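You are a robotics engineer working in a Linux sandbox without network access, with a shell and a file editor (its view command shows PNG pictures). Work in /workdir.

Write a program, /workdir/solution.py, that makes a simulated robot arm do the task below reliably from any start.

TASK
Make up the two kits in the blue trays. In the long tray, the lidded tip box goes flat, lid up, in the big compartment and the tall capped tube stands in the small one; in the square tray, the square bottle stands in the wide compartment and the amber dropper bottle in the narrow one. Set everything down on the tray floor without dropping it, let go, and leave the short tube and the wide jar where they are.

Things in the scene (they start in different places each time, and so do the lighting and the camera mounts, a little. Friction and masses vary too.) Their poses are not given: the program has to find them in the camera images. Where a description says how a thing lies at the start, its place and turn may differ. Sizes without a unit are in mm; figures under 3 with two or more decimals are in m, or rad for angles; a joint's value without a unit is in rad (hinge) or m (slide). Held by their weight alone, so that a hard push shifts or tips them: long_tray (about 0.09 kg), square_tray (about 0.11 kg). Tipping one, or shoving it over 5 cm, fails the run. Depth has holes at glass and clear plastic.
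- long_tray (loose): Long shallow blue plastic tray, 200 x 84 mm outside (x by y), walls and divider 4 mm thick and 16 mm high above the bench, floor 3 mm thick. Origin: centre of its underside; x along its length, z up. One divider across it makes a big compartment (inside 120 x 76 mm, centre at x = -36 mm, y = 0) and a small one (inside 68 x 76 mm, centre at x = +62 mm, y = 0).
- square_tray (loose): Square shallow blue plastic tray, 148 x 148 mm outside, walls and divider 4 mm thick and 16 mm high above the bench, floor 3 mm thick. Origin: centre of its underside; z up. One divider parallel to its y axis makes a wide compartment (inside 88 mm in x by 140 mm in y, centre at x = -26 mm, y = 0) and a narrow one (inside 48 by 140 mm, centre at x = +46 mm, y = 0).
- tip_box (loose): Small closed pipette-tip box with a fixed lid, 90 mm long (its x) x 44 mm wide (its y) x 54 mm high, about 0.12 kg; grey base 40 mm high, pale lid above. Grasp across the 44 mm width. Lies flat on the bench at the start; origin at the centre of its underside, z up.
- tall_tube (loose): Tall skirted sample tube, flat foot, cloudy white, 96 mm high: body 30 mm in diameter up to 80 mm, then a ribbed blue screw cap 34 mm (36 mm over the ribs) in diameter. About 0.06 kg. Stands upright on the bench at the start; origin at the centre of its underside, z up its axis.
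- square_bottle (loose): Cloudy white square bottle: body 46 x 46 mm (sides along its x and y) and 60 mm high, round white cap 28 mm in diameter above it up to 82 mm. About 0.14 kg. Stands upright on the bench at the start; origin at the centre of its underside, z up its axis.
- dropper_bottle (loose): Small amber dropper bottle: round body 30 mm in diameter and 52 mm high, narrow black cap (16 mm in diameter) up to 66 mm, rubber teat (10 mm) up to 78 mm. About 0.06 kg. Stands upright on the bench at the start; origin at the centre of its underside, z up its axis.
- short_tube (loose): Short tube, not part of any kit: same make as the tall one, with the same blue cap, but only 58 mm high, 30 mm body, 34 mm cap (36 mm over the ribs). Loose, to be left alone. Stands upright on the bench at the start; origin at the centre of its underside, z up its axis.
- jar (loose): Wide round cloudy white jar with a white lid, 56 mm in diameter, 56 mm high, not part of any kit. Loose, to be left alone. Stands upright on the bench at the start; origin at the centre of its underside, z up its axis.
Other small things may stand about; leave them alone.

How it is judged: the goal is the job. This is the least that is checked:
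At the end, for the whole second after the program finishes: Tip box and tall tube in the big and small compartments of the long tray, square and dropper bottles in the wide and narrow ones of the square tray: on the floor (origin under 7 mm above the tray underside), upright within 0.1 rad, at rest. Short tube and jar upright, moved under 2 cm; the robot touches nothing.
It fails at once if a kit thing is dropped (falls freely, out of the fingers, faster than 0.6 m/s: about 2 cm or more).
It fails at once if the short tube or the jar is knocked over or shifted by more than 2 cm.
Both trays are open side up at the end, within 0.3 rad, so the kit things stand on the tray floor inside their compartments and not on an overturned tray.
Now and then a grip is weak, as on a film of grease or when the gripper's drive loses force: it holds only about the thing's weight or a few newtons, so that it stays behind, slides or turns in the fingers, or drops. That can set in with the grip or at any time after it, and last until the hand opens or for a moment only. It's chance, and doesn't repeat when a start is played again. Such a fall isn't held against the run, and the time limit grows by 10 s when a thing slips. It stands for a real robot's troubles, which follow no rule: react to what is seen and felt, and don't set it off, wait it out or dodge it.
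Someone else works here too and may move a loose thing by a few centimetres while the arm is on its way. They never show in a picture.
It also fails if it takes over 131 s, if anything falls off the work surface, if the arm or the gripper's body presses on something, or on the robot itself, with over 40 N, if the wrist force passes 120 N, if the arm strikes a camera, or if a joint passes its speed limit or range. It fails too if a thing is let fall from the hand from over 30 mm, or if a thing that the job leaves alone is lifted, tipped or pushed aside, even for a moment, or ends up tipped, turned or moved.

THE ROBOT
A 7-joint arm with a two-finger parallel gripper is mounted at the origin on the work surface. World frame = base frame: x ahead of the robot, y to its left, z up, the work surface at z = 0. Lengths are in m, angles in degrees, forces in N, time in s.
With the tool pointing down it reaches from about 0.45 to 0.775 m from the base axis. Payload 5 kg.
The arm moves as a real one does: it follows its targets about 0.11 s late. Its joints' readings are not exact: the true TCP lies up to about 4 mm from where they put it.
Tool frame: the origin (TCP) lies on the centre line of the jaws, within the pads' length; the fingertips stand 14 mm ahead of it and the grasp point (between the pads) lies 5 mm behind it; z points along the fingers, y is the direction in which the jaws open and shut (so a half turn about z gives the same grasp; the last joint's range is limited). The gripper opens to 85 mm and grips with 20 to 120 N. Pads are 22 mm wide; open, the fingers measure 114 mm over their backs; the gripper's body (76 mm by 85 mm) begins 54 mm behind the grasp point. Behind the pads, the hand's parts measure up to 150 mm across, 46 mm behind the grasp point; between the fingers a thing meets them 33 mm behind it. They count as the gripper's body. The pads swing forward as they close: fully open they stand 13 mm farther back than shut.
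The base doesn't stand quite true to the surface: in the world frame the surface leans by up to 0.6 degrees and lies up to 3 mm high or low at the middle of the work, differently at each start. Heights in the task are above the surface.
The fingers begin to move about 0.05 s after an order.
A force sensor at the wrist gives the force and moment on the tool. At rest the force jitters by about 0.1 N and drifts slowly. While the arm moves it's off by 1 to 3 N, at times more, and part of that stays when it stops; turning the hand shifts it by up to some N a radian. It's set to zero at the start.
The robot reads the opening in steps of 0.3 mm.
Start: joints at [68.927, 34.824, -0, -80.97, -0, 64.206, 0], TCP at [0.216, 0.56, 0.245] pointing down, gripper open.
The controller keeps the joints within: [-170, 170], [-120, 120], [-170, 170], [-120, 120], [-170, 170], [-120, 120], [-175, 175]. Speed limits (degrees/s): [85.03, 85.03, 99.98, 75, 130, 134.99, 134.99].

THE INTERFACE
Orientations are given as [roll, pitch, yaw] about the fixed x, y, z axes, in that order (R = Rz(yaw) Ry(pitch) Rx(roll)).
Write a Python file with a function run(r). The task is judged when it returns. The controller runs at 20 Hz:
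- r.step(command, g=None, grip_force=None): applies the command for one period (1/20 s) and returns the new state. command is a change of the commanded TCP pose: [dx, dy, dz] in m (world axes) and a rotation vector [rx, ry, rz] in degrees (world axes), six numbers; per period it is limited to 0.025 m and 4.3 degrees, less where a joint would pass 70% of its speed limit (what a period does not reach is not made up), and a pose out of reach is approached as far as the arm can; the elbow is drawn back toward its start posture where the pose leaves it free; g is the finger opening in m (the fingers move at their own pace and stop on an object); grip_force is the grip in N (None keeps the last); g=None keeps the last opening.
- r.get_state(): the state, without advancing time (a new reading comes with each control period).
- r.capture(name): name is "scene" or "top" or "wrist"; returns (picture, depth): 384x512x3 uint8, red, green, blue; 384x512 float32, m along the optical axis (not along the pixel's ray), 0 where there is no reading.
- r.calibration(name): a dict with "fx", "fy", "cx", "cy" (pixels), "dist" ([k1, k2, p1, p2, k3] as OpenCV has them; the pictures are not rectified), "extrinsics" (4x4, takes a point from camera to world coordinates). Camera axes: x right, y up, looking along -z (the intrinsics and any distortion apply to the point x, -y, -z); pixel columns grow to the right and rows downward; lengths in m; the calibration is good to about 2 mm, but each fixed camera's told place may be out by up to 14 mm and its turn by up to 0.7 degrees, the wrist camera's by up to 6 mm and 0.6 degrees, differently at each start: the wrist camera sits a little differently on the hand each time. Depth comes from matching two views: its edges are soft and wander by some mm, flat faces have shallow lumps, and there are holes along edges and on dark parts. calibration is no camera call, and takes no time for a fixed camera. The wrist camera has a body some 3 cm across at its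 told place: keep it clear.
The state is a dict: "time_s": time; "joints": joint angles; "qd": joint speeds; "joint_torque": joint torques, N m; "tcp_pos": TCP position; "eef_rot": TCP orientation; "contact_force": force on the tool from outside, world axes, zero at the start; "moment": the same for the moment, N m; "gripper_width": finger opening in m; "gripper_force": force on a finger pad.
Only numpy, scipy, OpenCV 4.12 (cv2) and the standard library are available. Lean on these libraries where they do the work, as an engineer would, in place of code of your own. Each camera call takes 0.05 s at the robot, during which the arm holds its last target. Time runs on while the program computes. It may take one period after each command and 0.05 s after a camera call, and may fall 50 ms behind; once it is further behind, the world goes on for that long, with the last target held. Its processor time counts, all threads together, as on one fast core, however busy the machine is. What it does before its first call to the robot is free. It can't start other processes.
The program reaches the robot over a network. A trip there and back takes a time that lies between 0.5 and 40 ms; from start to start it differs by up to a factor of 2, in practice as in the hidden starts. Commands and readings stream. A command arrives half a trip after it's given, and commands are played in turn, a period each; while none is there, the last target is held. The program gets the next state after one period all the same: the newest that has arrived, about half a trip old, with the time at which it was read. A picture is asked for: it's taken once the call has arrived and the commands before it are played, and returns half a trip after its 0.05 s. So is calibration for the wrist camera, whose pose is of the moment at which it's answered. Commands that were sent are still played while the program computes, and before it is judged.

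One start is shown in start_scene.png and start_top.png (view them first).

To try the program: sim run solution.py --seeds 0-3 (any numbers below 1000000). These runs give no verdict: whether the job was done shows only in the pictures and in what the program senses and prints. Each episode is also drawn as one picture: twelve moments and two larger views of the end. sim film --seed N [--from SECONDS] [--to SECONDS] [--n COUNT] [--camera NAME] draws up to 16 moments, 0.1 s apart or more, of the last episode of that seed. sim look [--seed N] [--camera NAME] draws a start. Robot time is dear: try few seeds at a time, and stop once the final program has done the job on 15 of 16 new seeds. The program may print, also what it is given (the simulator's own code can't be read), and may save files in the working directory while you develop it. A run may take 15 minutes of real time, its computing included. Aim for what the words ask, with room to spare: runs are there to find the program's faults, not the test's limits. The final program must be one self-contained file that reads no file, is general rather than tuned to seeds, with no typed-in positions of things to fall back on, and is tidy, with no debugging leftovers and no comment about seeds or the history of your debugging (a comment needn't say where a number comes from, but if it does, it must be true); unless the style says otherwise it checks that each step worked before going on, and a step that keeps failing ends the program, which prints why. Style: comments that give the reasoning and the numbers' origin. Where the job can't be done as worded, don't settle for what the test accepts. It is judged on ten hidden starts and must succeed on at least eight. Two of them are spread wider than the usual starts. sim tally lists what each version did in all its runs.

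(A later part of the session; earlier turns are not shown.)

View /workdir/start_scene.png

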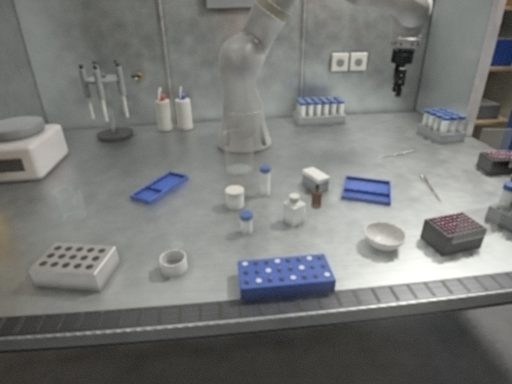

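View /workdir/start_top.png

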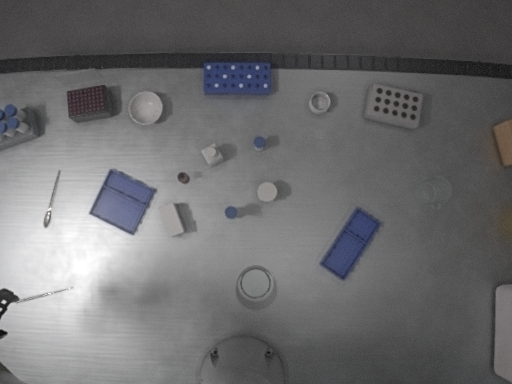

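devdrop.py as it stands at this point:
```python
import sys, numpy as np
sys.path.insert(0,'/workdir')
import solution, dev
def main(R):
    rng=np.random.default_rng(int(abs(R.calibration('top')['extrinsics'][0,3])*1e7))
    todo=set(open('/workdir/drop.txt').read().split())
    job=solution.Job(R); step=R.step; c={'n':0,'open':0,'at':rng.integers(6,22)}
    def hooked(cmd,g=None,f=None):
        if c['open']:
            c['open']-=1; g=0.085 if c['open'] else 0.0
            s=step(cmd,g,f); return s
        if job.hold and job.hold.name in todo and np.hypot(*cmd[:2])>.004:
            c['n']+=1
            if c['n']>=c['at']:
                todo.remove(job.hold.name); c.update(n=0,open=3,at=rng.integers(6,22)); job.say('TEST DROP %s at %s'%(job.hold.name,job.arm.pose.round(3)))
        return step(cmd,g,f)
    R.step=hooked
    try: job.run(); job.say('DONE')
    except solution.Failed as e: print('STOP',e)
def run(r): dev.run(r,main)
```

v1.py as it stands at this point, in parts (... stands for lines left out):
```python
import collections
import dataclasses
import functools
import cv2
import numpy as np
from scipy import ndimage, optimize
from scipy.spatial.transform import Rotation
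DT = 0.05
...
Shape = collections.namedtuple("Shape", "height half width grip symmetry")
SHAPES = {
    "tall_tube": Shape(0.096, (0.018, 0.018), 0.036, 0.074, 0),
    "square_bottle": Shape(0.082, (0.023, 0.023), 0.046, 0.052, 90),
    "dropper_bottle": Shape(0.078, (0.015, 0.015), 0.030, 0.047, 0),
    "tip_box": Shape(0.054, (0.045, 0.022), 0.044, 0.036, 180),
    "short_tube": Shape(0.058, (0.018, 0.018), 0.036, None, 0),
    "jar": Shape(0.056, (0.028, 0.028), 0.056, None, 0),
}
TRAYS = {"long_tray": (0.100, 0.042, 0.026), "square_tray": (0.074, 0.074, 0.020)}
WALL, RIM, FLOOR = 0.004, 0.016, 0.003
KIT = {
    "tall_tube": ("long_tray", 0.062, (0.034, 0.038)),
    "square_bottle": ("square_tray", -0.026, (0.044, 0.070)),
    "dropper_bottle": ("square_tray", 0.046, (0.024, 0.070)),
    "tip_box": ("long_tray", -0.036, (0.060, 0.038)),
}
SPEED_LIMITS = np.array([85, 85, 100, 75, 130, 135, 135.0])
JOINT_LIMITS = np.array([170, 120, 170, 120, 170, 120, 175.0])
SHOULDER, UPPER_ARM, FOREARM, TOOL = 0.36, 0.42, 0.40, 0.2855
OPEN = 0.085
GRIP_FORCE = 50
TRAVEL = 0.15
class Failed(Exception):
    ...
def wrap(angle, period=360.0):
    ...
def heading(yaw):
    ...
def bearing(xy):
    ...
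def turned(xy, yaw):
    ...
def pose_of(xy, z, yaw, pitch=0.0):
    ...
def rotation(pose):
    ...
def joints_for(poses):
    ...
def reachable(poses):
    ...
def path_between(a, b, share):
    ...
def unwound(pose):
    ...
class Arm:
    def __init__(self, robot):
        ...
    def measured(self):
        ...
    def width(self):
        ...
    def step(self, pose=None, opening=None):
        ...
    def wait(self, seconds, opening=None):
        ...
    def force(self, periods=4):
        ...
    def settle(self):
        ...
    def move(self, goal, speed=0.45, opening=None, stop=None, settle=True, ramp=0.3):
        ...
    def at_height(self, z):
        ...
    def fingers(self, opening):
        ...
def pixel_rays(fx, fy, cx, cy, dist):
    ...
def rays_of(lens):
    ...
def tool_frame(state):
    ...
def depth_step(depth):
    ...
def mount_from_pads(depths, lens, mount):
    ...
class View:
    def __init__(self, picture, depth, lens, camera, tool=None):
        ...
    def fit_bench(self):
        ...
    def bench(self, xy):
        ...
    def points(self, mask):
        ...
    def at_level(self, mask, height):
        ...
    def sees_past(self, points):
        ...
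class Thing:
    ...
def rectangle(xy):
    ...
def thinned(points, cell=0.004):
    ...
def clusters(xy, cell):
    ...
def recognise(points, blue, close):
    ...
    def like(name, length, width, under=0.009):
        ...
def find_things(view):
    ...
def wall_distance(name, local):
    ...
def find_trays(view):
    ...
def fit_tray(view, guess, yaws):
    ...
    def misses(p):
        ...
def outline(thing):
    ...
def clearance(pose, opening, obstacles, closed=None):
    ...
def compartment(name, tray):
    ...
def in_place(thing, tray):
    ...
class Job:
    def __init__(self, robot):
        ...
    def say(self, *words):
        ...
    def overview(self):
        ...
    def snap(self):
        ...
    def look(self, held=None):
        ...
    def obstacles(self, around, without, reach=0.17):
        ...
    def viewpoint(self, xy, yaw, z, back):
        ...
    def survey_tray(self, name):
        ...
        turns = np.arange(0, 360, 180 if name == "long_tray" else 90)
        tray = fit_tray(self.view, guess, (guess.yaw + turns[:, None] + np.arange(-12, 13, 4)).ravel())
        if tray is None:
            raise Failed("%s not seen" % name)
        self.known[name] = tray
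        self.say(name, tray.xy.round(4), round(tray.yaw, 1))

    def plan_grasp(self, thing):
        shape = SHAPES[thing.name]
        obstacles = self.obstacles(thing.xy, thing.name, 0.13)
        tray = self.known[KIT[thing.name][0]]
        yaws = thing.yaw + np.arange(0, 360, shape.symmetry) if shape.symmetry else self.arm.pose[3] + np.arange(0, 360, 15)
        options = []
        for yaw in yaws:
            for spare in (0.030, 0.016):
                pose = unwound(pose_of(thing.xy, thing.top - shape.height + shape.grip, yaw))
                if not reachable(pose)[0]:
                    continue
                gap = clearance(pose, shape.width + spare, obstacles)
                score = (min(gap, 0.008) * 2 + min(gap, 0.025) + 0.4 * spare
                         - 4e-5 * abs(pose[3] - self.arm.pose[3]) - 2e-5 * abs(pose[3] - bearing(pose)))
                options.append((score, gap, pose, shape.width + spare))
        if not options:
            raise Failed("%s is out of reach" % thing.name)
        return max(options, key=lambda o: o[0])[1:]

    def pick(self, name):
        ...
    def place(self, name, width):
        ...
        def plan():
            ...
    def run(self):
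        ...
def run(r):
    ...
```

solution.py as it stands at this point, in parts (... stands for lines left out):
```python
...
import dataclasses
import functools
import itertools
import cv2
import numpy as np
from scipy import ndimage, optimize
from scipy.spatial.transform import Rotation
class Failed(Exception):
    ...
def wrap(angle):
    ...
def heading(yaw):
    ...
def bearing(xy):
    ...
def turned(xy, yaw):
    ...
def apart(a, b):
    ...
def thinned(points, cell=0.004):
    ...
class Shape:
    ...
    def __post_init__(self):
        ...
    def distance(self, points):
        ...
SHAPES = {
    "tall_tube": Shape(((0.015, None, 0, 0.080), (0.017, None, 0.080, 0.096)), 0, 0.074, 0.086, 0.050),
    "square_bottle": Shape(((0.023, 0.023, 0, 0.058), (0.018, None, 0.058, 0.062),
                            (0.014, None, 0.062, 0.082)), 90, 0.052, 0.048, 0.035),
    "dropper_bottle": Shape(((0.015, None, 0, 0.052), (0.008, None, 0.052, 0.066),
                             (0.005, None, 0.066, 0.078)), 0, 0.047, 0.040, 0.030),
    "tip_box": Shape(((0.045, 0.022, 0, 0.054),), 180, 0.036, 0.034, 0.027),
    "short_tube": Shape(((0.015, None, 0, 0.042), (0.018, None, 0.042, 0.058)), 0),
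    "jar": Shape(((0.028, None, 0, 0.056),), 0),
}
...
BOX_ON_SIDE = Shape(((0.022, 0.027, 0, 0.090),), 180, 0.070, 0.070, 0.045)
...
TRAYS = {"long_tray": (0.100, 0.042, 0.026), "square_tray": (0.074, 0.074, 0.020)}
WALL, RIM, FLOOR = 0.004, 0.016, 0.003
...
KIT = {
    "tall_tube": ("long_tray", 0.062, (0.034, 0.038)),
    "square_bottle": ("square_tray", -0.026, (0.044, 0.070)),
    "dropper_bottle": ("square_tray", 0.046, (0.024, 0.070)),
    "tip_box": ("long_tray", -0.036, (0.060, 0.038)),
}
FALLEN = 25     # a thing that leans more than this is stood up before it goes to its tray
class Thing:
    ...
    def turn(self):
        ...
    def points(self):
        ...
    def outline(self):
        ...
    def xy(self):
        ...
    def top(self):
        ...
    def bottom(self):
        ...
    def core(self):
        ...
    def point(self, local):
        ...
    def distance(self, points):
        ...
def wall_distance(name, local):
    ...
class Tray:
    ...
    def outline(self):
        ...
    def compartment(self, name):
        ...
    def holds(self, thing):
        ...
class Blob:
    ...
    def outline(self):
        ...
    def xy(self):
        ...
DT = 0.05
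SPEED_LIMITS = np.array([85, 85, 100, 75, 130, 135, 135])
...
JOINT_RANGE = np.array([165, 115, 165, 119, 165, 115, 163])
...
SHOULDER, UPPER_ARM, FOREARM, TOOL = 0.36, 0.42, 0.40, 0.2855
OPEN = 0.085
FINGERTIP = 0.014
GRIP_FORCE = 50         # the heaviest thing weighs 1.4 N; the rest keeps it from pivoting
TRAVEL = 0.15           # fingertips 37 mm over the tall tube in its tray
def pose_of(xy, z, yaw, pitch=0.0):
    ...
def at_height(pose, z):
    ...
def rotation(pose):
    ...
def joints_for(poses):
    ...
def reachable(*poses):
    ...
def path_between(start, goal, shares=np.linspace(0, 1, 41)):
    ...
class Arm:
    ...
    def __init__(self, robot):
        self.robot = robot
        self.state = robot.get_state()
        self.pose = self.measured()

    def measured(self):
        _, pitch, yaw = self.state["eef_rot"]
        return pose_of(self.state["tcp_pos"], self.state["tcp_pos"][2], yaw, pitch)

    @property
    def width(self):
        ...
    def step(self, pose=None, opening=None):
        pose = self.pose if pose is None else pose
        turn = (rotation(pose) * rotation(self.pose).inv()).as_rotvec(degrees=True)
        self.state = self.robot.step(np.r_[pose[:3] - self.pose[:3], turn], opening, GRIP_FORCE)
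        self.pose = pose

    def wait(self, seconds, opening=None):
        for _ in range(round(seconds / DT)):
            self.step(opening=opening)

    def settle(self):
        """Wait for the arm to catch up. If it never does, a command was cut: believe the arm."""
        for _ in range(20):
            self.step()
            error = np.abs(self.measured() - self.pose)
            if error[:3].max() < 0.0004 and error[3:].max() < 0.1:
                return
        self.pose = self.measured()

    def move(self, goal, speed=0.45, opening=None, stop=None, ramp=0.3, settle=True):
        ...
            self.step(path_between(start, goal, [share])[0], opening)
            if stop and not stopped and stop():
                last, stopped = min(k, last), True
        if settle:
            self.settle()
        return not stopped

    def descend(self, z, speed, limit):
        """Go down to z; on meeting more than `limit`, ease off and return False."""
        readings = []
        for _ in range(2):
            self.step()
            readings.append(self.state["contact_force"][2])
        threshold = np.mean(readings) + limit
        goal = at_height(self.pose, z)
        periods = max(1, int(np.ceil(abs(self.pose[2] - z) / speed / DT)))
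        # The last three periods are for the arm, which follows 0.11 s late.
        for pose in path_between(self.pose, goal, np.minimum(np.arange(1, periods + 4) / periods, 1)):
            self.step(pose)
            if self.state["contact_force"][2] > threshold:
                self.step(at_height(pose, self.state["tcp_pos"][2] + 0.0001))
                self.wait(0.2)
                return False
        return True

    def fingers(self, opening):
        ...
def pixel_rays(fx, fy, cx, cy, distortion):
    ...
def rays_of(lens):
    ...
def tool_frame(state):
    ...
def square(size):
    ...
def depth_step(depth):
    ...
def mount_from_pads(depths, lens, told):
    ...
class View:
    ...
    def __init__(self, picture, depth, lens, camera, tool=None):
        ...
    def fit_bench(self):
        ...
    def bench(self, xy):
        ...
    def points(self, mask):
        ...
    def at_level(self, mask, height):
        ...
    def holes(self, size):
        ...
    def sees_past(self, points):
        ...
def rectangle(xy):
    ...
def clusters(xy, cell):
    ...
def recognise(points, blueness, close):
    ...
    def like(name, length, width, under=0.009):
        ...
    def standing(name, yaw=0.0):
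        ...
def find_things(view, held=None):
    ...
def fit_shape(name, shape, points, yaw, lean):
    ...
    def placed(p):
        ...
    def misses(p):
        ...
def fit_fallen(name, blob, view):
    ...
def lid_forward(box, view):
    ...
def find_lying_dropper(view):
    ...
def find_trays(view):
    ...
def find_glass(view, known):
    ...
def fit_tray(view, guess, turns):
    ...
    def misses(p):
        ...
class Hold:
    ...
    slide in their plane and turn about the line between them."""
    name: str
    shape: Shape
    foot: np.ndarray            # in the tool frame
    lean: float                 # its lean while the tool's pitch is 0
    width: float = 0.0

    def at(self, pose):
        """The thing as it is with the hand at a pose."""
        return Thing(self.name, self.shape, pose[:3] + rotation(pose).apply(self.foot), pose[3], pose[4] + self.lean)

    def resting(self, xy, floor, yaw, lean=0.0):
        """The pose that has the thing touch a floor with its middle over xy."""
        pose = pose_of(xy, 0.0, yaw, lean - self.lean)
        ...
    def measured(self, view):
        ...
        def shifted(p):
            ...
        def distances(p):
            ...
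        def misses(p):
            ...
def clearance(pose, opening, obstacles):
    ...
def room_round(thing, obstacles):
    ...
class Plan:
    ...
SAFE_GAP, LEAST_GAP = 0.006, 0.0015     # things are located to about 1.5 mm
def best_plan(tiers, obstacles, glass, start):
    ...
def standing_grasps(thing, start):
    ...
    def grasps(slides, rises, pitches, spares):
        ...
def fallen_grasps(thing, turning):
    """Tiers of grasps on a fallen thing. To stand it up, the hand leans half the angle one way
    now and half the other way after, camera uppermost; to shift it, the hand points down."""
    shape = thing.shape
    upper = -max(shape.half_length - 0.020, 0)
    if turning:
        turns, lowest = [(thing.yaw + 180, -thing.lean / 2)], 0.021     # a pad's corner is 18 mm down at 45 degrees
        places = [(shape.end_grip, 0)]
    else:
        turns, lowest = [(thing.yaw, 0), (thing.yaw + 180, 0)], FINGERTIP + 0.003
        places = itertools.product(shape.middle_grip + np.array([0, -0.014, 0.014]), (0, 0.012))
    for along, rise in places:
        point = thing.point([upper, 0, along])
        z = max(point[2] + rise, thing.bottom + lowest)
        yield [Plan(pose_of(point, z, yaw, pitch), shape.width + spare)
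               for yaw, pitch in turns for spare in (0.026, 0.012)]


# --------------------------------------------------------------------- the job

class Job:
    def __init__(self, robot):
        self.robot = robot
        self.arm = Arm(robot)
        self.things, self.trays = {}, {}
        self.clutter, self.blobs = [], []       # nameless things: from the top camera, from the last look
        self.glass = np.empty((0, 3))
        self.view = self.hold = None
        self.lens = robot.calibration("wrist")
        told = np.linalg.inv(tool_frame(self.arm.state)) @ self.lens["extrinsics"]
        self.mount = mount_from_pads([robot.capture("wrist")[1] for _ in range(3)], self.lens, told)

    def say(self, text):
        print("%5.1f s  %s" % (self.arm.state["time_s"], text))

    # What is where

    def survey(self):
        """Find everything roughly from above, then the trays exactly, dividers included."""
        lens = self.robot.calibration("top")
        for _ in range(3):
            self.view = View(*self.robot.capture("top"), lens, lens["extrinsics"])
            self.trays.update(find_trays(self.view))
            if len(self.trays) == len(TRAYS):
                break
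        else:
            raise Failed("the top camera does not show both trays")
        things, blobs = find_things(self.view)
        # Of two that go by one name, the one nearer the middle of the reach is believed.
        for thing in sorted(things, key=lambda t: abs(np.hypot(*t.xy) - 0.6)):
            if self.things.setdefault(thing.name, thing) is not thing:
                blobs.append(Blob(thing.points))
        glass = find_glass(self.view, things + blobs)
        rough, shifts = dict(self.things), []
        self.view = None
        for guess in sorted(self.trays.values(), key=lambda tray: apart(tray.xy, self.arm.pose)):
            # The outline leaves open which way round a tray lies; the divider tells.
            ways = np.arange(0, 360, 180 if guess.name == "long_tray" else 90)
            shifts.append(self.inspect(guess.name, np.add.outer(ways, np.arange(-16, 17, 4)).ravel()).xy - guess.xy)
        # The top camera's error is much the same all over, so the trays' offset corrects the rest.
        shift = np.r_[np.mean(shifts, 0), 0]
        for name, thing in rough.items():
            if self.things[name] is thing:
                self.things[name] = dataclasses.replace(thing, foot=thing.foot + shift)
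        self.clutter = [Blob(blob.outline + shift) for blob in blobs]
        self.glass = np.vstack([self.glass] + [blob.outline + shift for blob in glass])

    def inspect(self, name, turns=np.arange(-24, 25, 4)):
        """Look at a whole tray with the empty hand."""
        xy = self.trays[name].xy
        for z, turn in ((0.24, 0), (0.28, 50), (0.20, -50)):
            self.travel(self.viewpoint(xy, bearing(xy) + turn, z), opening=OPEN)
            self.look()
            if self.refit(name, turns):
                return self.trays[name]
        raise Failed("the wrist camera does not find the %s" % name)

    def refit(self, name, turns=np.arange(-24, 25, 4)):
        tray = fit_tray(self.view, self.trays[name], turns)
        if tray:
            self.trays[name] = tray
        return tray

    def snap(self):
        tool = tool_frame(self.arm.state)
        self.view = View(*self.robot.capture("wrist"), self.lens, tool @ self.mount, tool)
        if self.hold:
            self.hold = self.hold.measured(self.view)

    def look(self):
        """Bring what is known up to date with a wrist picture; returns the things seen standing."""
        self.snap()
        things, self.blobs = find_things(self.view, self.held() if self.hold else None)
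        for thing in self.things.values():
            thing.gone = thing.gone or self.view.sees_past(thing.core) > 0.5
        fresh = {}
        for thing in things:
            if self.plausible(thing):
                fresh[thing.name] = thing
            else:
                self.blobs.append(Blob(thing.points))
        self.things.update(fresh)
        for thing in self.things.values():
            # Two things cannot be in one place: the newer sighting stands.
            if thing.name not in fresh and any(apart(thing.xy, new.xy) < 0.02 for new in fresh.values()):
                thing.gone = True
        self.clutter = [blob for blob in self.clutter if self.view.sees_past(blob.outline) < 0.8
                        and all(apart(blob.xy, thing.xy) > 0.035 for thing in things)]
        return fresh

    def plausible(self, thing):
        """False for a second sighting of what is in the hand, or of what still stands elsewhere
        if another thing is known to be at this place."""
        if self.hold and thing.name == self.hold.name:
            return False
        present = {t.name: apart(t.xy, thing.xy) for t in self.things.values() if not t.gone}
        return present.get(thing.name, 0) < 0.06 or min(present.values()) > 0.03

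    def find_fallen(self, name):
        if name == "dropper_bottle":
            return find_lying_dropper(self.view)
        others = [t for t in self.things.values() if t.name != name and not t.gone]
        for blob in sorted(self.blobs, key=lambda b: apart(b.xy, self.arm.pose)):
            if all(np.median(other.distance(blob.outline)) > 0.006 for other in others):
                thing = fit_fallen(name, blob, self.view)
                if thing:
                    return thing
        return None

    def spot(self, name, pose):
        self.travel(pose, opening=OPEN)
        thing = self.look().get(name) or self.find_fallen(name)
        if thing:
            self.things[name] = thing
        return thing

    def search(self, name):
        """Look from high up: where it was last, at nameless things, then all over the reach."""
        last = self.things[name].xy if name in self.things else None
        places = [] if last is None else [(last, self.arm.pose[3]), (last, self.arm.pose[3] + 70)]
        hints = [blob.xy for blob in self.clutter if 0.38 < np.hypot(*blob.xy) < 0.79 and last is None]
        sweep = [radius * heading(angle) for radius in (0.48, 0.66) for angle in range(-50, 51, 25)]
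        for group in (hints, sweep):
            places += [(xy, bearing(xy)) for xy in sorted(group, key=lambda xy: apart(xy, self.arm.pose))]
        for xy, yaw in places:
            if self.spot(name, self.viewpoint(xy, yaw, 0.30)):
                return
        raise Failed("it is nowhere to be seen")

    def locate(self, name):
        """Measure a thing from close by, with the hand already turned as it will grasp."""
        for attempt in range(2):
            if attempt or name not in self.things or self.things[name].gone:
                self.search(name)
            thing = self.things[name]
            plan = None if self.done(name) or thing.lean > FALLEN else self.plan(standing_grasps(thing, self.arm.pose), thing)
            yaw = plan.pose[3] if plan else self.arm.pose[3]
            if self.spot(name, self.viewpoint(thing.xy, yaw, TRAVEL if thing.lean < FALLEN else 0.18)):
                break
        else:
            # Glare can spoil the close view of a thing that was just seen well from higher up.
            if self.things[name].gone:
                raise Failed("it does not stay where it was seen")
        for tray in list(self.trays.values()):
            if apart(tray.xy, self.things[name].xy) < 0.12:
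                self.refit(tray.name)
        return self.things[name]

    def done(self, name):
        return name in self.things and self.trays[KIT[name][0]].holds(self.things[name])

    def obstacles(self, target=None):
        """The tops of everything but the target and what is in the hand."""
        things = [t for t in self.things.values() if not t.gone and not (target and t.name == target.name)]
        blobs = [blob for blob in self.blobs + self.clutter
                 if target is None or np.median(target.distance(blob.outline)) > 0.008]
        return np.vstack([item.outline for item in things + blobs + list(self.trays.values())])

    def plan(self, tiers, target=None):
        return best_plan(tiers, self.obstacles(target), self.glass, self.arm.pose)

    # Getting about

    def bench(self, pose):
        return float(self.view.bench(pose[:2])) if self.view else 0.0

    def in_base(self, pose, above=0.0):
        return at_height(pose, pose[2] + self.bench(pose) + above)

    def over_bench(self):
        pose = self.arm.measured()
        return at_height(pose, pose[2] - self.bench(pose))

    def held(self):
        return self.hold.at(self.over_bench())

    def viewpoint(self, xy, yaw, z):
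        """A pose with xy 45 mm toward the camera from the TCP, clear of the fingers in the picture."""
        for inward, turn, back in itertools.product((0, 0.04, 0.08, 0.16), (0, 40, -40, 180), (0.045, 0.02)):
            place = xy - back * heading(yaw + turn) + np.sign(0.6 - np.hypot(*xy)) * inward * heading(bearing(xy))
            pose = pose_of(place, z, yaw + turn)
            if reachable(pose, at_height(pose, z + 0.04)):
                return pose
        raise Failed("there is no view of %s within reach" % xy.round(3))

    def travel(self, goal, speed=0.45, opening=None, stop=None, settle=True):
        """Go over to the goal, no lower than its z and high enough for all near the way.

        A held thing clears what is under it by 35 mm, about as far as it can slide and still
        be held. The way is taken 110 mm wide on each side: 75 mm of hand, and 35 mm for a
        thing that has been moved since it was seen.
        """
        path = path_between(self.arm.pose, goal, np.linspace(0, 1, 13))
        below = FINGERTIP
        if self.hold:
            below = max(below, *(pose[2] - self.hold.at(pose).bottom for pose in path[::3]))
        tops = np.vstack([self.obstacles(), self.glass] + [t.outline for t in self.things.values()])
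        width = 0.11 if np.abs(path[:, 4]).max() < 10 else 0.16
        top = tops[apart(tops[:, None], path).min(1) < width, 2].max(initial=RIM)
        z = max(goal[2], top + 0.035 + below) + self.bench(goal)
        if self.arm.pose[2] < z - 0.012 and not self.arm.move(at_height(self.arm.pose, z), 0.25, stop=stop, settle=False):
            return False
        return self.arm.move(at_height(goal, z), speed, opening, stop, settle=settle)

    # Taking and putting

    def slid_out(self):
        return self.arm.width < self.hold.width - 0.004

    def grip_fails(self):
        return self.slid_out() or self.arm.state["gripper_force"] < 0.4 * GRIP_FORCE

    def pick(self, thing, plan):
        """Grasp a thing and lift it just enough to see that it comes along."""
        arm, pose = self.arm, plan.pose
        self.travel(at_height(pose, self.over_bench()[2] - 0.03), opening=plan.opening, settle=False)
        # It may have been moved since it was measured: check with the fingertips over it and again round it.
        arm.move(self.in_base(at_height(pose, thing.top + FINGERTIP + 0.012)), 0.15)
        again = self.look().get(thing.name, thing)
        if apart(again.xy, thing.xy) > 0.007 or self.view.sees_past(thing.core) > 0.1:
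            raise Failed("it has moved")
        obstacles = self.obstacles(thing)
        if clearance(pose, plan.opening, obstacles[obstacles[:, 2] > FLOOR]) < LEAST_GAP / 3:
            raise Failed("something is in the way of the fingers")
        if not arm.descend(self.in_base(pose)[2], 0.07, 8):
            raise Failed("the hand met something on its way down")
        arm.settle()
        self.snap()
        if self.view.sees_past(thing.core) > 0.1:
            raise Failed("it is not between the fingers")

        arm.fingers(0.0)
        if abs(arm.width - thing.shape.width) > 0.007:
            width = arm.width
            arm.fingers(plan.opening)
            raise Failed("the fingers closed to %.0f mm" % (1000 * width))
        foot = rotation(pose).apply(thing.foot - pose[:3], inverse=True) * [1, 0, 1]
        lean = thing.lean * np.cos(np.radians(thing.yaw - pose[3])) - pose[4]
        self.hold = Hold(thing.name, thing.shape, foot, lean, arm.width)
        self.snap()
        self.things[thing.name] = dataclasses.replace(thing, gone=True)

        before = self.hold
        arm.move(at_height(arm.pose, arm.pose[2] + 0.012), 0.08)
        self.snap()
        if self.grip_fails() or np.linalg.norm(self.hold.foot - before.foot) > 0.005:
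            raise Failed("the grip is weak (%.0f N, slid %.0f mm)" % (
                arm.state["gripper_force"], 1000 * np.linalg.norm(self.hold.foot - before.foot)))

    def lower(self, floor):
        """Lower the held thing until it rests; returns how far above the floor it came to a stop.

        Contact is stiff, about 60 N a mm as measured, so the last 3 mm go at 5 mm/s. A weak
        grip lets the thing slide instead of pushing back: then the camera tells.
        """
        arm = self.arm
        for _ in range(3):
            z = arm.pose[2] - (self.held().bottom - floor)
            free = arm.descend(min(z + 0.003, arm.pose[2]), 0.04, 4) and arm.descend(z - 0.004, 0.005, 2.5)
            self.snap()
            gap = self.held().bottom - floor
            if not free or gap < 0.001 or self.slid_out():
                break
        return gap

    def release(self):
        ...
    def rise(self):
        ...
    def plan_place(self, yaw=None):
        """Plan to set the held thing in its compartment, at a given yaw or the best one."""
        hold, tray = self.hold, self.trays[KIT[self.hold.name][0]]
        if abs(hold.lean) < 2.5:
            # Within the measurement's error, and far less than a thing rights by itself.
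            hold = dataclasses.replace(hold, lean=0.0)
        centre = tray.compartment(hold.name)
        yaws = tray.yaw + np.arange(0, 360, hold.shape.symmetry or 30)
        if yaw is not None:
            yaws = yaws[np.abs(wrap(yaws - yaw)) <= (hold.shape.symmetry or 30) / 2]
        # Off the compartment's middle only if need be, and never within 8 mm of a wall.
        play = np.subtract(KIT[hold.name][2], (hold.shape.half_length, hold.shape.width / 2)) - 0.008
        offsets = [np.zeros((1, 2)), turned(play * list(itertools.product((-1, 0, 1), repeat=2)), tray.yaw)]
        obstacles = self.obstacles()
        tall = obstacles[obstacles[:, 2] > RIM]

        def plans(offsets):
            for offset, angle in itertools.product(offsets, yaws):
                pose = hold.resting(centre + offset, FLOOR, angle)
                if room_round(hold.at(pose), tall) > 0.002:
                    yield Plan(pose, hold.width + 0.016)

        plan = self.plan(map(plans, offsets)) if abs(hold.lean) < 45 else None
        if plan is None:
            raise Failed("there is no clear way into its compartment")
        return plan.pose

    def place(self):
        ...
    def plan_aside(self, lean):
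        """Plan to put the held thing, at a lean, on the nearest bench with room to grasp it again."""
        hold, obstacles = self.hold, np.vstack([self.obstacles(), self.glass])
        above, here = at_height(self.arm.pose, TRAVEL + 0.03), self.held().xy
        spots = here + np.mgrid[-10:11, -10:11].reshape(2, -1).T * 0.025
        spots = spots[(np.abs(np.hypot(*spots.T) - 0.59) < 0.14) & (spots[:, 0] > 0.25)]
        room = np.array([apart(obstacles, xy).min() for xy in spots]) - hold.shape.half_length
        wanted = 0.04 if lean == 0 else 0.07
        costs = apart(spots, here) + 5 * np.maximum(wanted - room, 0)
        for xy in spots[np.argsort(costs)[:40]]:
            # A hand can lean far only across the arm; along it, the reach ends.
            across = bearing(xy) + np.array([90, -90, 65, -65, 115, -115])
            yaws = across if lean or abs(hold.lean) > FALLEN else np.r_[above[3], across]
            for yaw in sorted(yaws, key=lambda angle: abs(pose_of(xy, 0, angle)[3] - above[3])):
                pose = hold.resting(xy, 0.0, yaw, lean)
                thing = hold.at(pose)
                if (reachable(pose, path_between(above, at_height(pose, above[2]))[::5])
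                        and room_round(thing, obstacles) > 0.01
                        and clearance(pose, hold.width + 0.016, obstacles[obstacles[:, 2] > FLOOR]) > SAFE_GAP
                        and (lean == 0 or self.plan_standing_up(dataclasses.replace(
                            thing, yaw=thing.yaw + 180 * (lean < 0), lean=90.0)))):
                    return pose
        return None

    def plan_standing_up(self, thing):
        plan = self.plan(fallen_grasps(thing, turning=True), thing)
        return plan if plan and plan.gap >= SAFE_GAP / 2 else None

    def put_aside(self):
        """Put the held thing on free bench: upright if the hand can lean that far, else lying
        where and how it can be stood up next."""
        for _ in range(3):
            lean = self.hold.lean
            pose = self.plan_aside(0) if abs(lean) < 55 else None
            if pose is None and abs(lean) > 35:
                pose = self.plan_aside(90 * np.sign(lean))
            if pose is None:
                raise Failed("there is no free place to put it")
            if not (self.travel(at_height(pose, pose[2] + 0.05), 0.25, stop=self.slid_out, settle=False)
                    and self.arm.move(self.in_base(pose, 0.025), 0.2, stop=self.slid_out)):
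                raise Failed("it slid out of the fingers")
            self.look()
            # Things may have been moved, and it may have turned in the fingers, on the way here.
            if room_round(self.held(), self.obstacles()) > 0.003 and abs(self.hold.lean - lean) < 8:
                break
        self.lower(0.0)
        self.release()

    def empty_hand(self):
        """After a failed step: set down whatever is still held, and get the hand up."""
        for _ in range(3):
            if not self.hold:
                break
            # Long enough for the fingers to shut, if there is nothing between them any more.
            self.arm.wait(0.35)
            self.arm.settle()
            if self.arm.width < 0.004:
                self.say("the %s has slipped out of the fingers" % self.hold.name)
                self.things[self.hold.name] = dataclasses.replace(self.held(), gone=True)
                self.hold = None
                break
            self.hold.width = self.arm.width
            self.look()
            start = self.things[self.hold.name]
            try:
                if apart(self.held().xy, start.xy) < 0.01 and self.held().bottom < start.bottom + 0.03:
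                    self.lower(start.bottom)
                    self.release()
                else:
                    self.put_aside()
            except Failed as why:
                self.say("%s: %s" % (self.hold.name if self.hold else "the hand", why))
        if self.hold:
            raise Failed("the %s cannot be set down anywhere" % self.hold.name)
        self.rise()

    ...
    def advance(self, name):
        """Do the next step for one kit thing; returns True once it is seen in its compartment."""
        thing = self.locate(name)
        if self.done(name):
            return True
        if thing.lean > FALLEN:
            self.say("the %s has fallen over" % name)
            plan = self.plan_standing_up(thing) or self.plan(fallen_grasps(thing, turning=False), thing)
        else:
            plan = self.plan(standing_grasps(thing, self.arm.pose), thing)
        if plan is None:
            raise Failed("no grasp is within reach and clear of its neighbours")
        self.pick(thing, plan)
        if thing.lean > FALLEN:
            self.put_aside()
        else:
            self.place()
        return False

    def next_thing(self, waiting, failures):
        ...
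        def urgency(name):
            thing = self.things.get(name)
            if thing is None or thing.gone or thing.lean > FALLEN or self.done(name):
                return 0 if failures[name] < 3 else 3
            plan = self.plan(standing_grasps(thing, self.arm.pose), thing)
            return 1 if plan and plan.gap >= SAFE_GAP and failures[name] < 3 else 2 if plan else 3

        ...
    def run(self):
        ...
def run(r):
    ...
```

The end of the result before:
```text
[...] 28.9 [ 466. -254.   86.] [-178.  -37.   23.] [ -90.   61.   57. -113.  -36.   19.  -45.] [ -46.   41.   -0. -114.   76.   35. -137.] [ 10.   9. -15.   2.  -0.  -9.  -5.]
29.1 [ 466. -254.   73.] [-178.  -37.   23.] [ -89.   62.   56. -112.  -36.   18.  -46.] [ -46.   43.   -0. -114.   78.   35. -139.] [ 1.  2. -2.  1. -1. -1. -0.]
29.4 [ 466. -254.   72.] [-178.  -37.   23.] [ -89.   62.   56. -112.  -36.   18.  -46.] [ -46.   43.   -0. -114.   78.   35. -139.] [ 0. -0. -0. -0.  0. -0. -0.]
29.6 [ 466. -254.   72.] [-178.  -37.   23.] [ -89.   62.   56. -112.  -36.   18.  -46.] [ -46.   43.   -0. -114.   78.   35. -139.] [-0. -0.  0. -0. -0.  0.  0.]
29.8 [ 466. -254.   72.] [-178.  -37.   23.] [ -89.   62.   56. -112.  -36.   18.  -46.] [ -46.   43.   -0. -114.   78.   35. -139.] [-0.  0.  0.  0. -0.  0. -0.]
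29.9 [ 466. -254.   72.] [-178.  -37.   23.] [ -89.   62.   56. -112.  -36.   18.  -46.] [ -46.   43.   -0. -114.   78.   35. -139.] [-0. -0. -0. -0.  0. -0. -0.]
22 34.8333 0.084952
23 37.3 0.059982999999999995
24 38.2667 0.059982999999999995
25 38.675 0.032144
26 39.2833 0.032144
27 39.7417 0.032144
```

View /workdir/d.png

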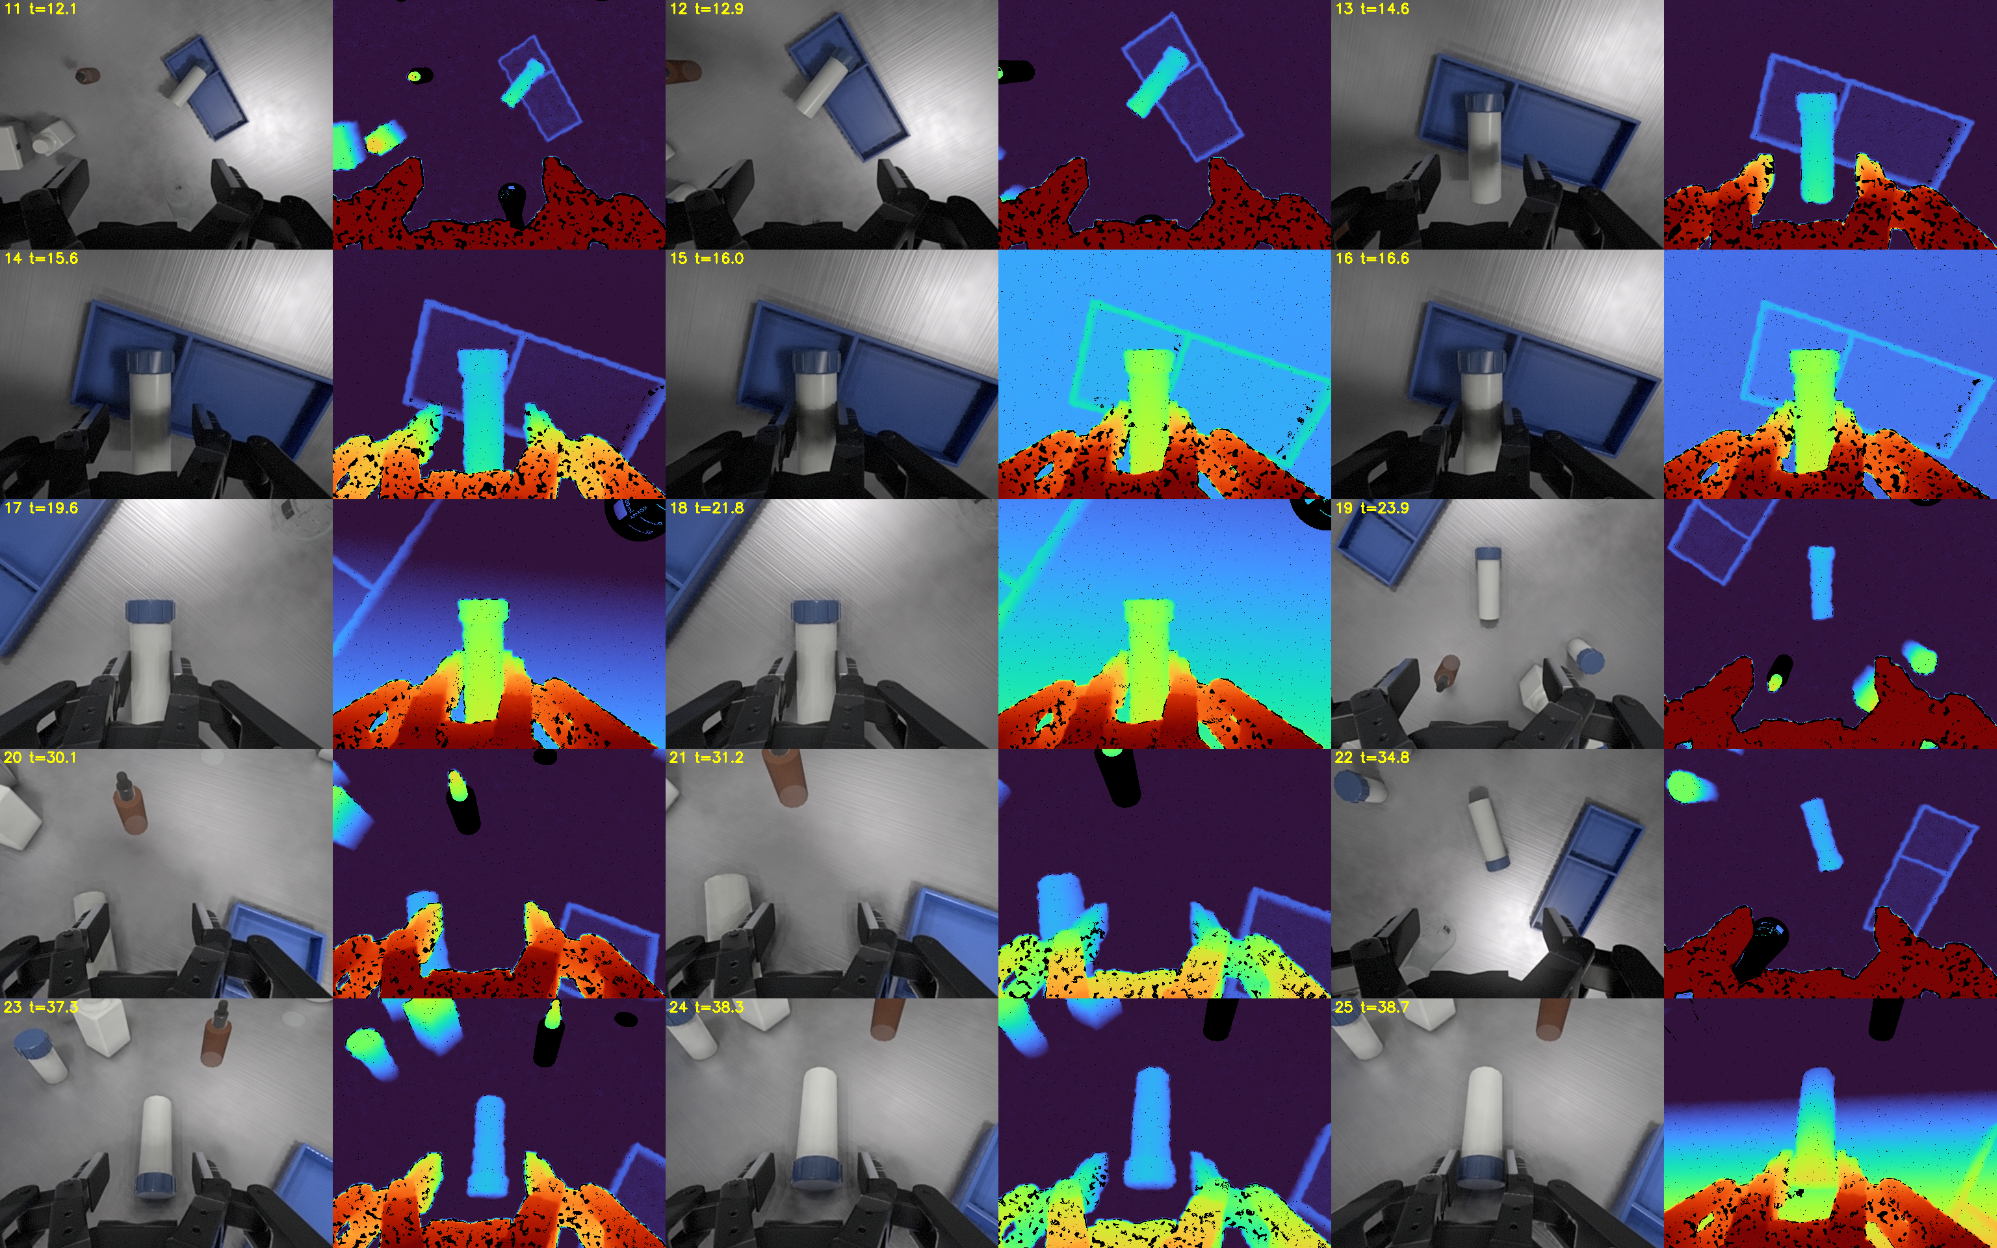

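```bash
cd /workdir; python3 - <<'E'
s=open('/workdir/solution.py').read()
def rep(a,b,n=1):
    global s
    assert s.count(a)>=1,a
    s=s.replace(a,b)
rep('''        self.state = robot.get_state()
        self.pose = self.measured()

''','''        self.state = robot.get_state()
        self.resync()

    def resync(self):
        self.pose = self.measured()
        self.turn = Rotation.from_euler("xyz", self.state["eef_rot"], degrees=True)

''')
rep('''        turn = (rotation(pose) * rotation(self.pose).inv()).as_rotvec(degrees=True)
        self.state = self.robot.step(np.r_[pose[:3] - self.pose[:3], turn], opening, GRIP_FORCE)
        self.pose = pose
''','''        turn = rotation(pose)
        change = np.r_[pose[:3] - self.pose[:3], (turn * self.turn.inv()).as_rotvec(degrees=True)]
        self.state = self.robot.step(change, opening, GRIP_FORCE)
        self.pose, self.turn = pose, turn
''')
a=s.index("    def settle(self):");b=s.index("    def descend(")
s=s[:a]+'''    def settle(self, exact=True):
        """Wait for the arm to catch up: to 0.4 mm for a picture, else to 4 mm. If it never
        does, the controller has cut a command: take the arm's word and return False."""
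        tolerance = np.array([0.0004] * 3 + [0.1] * 2) * (1 if exact else 10)
        for _ in range(15):
            self.step()
            if np.all(np.abs(self.measured() - self.pose) < tolerance):
                return True
        self.resync()
        return False

    def move(self, goal, speed=0.45, opening=None, stop=None, exact=True):
        """Go to the goal and see that the arm is there; False if stop() ended the move early."""
        if not reachable(goal):
            raise Failed("the pose %s is out of reach" % goal.round(3))
        for _ in range(3):
            stopped = self.glide(goal, speed, opening, stop)
            if self.settle(exact) or stopped:
                return not stopped
        raise Failed("the arm does not get to %s" % goal.round(3))

    def glide(self, goal, speed, opening, stop):
        """Send the commands for one move; returns whether stop() cut it short.

        No joint is asked for more than 60 % of its speed, as the controller cuts at 70 %
        and does not make up what it cut. Speed builds up and dies away over 0.3 s, also
        after a stop, so that a failing grip is not shaken.
        """
        path = path_between(self.pose, goal)
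        steps = np.diff(path, axis=0)
        joint_steps = np.abs(wrap(np.diff(joints_for(path), axis=0)))
        times = np.max([np.linalg.norm(steps[:, :3], axis=1) / speed,
                        np.linalg.norm(steps[:, 3:], axis=1) / 80,
                        np.max(joint_steps / (0.6 * SPEED_LIMITS), axis=1)], 0)
        clock = np.r_[0, np.cumsum(times + 1e-6)]
        periods = int(np.ceil(clock[-1] / DT))
        blend = min(round(0.3 / DT), 2 * periods)
        start, last, stopped, k = self.pose, periods, False, 0
        while k < last + blend - 1:
            k += 1
            progress = np.clip(k - np.arange(blend), 0, last).mean() / periods
            share = np.interp(progress * clock[-1], clock, np.linspace(0, 1, len(clock)))
            self.step(path_between(start, goal, [share])[0], opening)
            if stop and not stopped and stop():
                last, stopped = min(k, last), True
        return stopped

'''+s[b:]
rep("settle=False","exact=False")
rep("stop=None, settle=True):","stop=None, exact=True):")
a=s.index("        z = max(goal[2], top + 0.035");b=s.index("    # Taking and putting")
s=s[:a]+'''        z = max(goal[2], top + 0.035 + below) + self.bench(goal)
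        start, goal = self.arm.pose, at_height(goal, z)
        legs = []
        if start[2] < z - 0.012:
            start = at_height(start, z)
            legs.append((start, 0.25))
        if not reachable(path_between(start, goal)[4:]):
            # Swinging a leaning hand round can leave the reach half way: cross with it upright.
            legs += [(np.r_[pose[:4], 0.0], speed) for pose in (start, goal) if abs(pose[4]) > 1]
        return (all(self.arm.move(pose, pace, opening, stop, exact=False) for pose, pace in legs)
                and self.arm.move(goal, speed, opening, stop, exact))

'''+s[b:]
rep('''                if (reachable(pose, path_between(above, at_height(pose, above[2]))[::5])
''','''                if (reachable(pose, at_height(pose, above[2]))
''')
rep('''            plan = None if self.done(name) or thing.lean > FALLEN else self.plan(standing_grasps(thing, self.arm.pose), thing)
''','''            plan = None if self.done(name) else self.plan_grasp(thing)
''')
a=s.index('''            plan = self.plan_standing_up(thing) or self.plan(fallen_grasps(thing, turning=False), thing)
        else:''');b=s.index("        if plan is None:\n            raise Failed(\"no grasp")
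s=s[:a]+"        plan = self.plan_grasp(thing)\n"+s[b:]
rep('''            plan = self.plan(standing_grasps(thing, self.arm.pose), thing)
            return 1''','''            plan = self.plan_grasp(thing)
            return 1''')
a=s.index("    def plan_standing_up(");b=s.index("    def put_aside(")
blk=s[a:b];s=s[:a]+s[b:]
rep("    # Getting about\n",blk+'''    def plan_grasp(self, thing):
        if thing.lean > FALLEN:
            return self.plan_standing_up(thing) or self.plan(fallen_grasps(thing, turning=False), thing)
        return self.plan(standing_grasps(thing, self.arm.pose), thing)

    # Getting about
''')
a=s.index("        if self.grip_fails() or np.linalg.norm(self.hold.foot");b=s.index("    def lower(")
s=s[:a]+'''        slid, swung = np.linalg.norm(self.hold.pinch - before.pinch), abs(self.hold.lean - before.lean)
        if self.grip_fails() or slid > 0.005 or swung > 12:
            raise Failed("the grip is weak (%.0f N, slid %.0f mm, turned %.0f degrees)"
                         % (arm.state["gripper_force"], 1000 * slid, swung))

'''+s[b:]
rep('''    def at(self, pose):
        """The thing as it is''','''    @property
    def pinch(self):
        """Where the TCP is in the thing's own frame."""
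        thing = self.at(np.zeros(5))
        return thing.turn.apply(-thing.foot, inverse=True)

    def at(self, pose):
        """The thing as it is''')
rep("abs(self.hold.lean - lean) < 8","abs(self.hold.lean - lean) < 5")
rep('''        arm.settle()
        self.snap()
        if self.view.sees_past''','''        if not arm.settle():
            raise Failed("the hand did not get down to it")
        self.snap()
        if self.view.sees_past''')
open('/workdir/solution.py','w').write(s)
E
echo square_bottle tip_box > drop.txt; sim run devdrop.py --seeds 21,22; echo dropper_bottle > drop.txt; sim run devdrop.py --seeds 23,24
```

```text
seed 21: ran (47.6 s, 0.28 s of it while the program computed)
  peaks (forces smoothed over 0.04 s; joint_speed as a share of its limit): {'wrist_N': 10.54, 'joint_speed': 0.6}
  printed:
     15.7 s  the tall_tube is in its compartment
     23.6 s  TEST DROP square_bottle at [ 0.522 -0.014  0.18  -9.343  0.   ]
     24.2 s  square_bottle: the grip failed on the way
     24.6 s  the square_bottle has slipped out of the fingers
     28.8 s  the square_bottle has fallen over
     28.8 s  square_bottle: no grasp is within reach and clear of its neighbours
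     29.3 s  the square_bottle has fallen over
     29.3 s  square_bottle: no grasp is within reach and clear of its neighbours
     41.6 s  the dropper_bottle is in its compartment
     43.3 s  the square_bottle has fallen over
     43.3 s  square_bottle: no grasp is within reach and clear of its neighbours
     44.6 s  tip_box: no grasp is within reach and clear of its neighbours
     45.0 s  tip_box: no grasp is within reach and clear of its neighbours
     45.4 s  tip_box: no grasp is within reach and clear of its neighbours
     45.7 s  tip_box: no grasp is within reach and clear of its neighbours
     46.1 s  tip_box: no grasp is within reach and clear of its neighbours
    STOP five steps with the tip_box failed, the last because no grasp is within reach and clear of its neighbours
    REC 2530
seed 22: ran (96.69 s, 0.28 s of it while the program computed)
  peaks (forces smoothed over 0.04 s; joint_speed as a share of its limit): {'wrist_N': 21.4, 'joint_speed': 0.69}
  printed:
      8.1 s  tall_tube: the grip is weak (2 N, slid 12 mm, turned 0 degrees)
     22.1 s  the tall_tube is in its compartment
     28.1 s  TEST DROP square_bottle at [ 0.644  0.146  0.168 -6.311  0.   ]
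     28.6 s  square_bottle: the grip failed on the way
     29.0 s  the square_bottle has slipped out of the fingers
     31.7 s  the square_bottle has fallen over
     44.4 s  the square_bottle has fallen over
     66.0 s  the square_bottle is in its compartment
     78.9 s  the dropper_bottle is in its compartment
     91.3 s  the tip_box is in its compartment
     95.2 s  DONE
    REC 9488
seed 21 drawn, picture: /workdir/pics/film_21_21.png
seed 22 drawn, picture: /workdir/pics/film_21_22.png
2 run
seed 23: ran (97.62 s, 0.21 s of it while the program computed)
  peaks (forces smoothed over 0.04 s; joint_speed as a share of its limit): {'wrist_N': 19.99, 'joint_speed': 0.63}; upsets: ['tip_box was moved 27 mm at 2.3 s']
  printed:
     15.7 s  the tall_tube is in its compartment
     27.2 s  the square_bottle is in its compartment
     31.8 s  dropper_bottle: the grip is weak (15 N, slid 0 mm, turned 1 degrees)
     41.1 s  TEST DROP dropper_bottle at [  0.41   -0.245   0.174 -19.589   0.   ]
     41.5 s  dropper_bottle: the grip failed on the way
     41.9 s  the dropper_bottle has slipped out of the fingers
     45.0 s  the dropper_bottle has fallen over
     57.1 s  the dropper_bottle has fallen over
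     80.0 s  the dropper_bottle is in its compartment
     92.3 s  the tip_box is in its compartment
     96.2 s  DONE
    REC 4012
seed 24: ran (96.54 s, 0.15 s of it while the program computed)
  peaks (forces smoothed over 0.04 s; joint_speed as a share of its limit): {'wrist_N': 15.68, 'joint_speed': 0.64}; upsets: ['tip_box was moved 35 mm at 2.2 s']
  printed:
     16.1 s  the tall_tube is in its compartment
     28.4 s  the square_bottle is in its compartment
     36.7 s  TEST DROP dropper_bottle at [  0.543  -0.082   0.176 -28.166   0.   ]
     37.2 s  dropper_bottle: the grip failed on the way
     37.6 s  the dropper_bottle has slipped out of the fingers
     40.8 s  the dropper_bottle has fallen over
     52.6 s  the dropper_bottle has fallen over
     77.8 s  the dropper_bottle is in its compartment
     90.9 s  the tip_box is in its compartment
     95.0 s  DONE
    REC 8984
seed 23 drawn, picture: /workdir/pics/film_23_23.png
seed 24 drawn, picture: /workdir/pics/film_23_24.png
2 run
```

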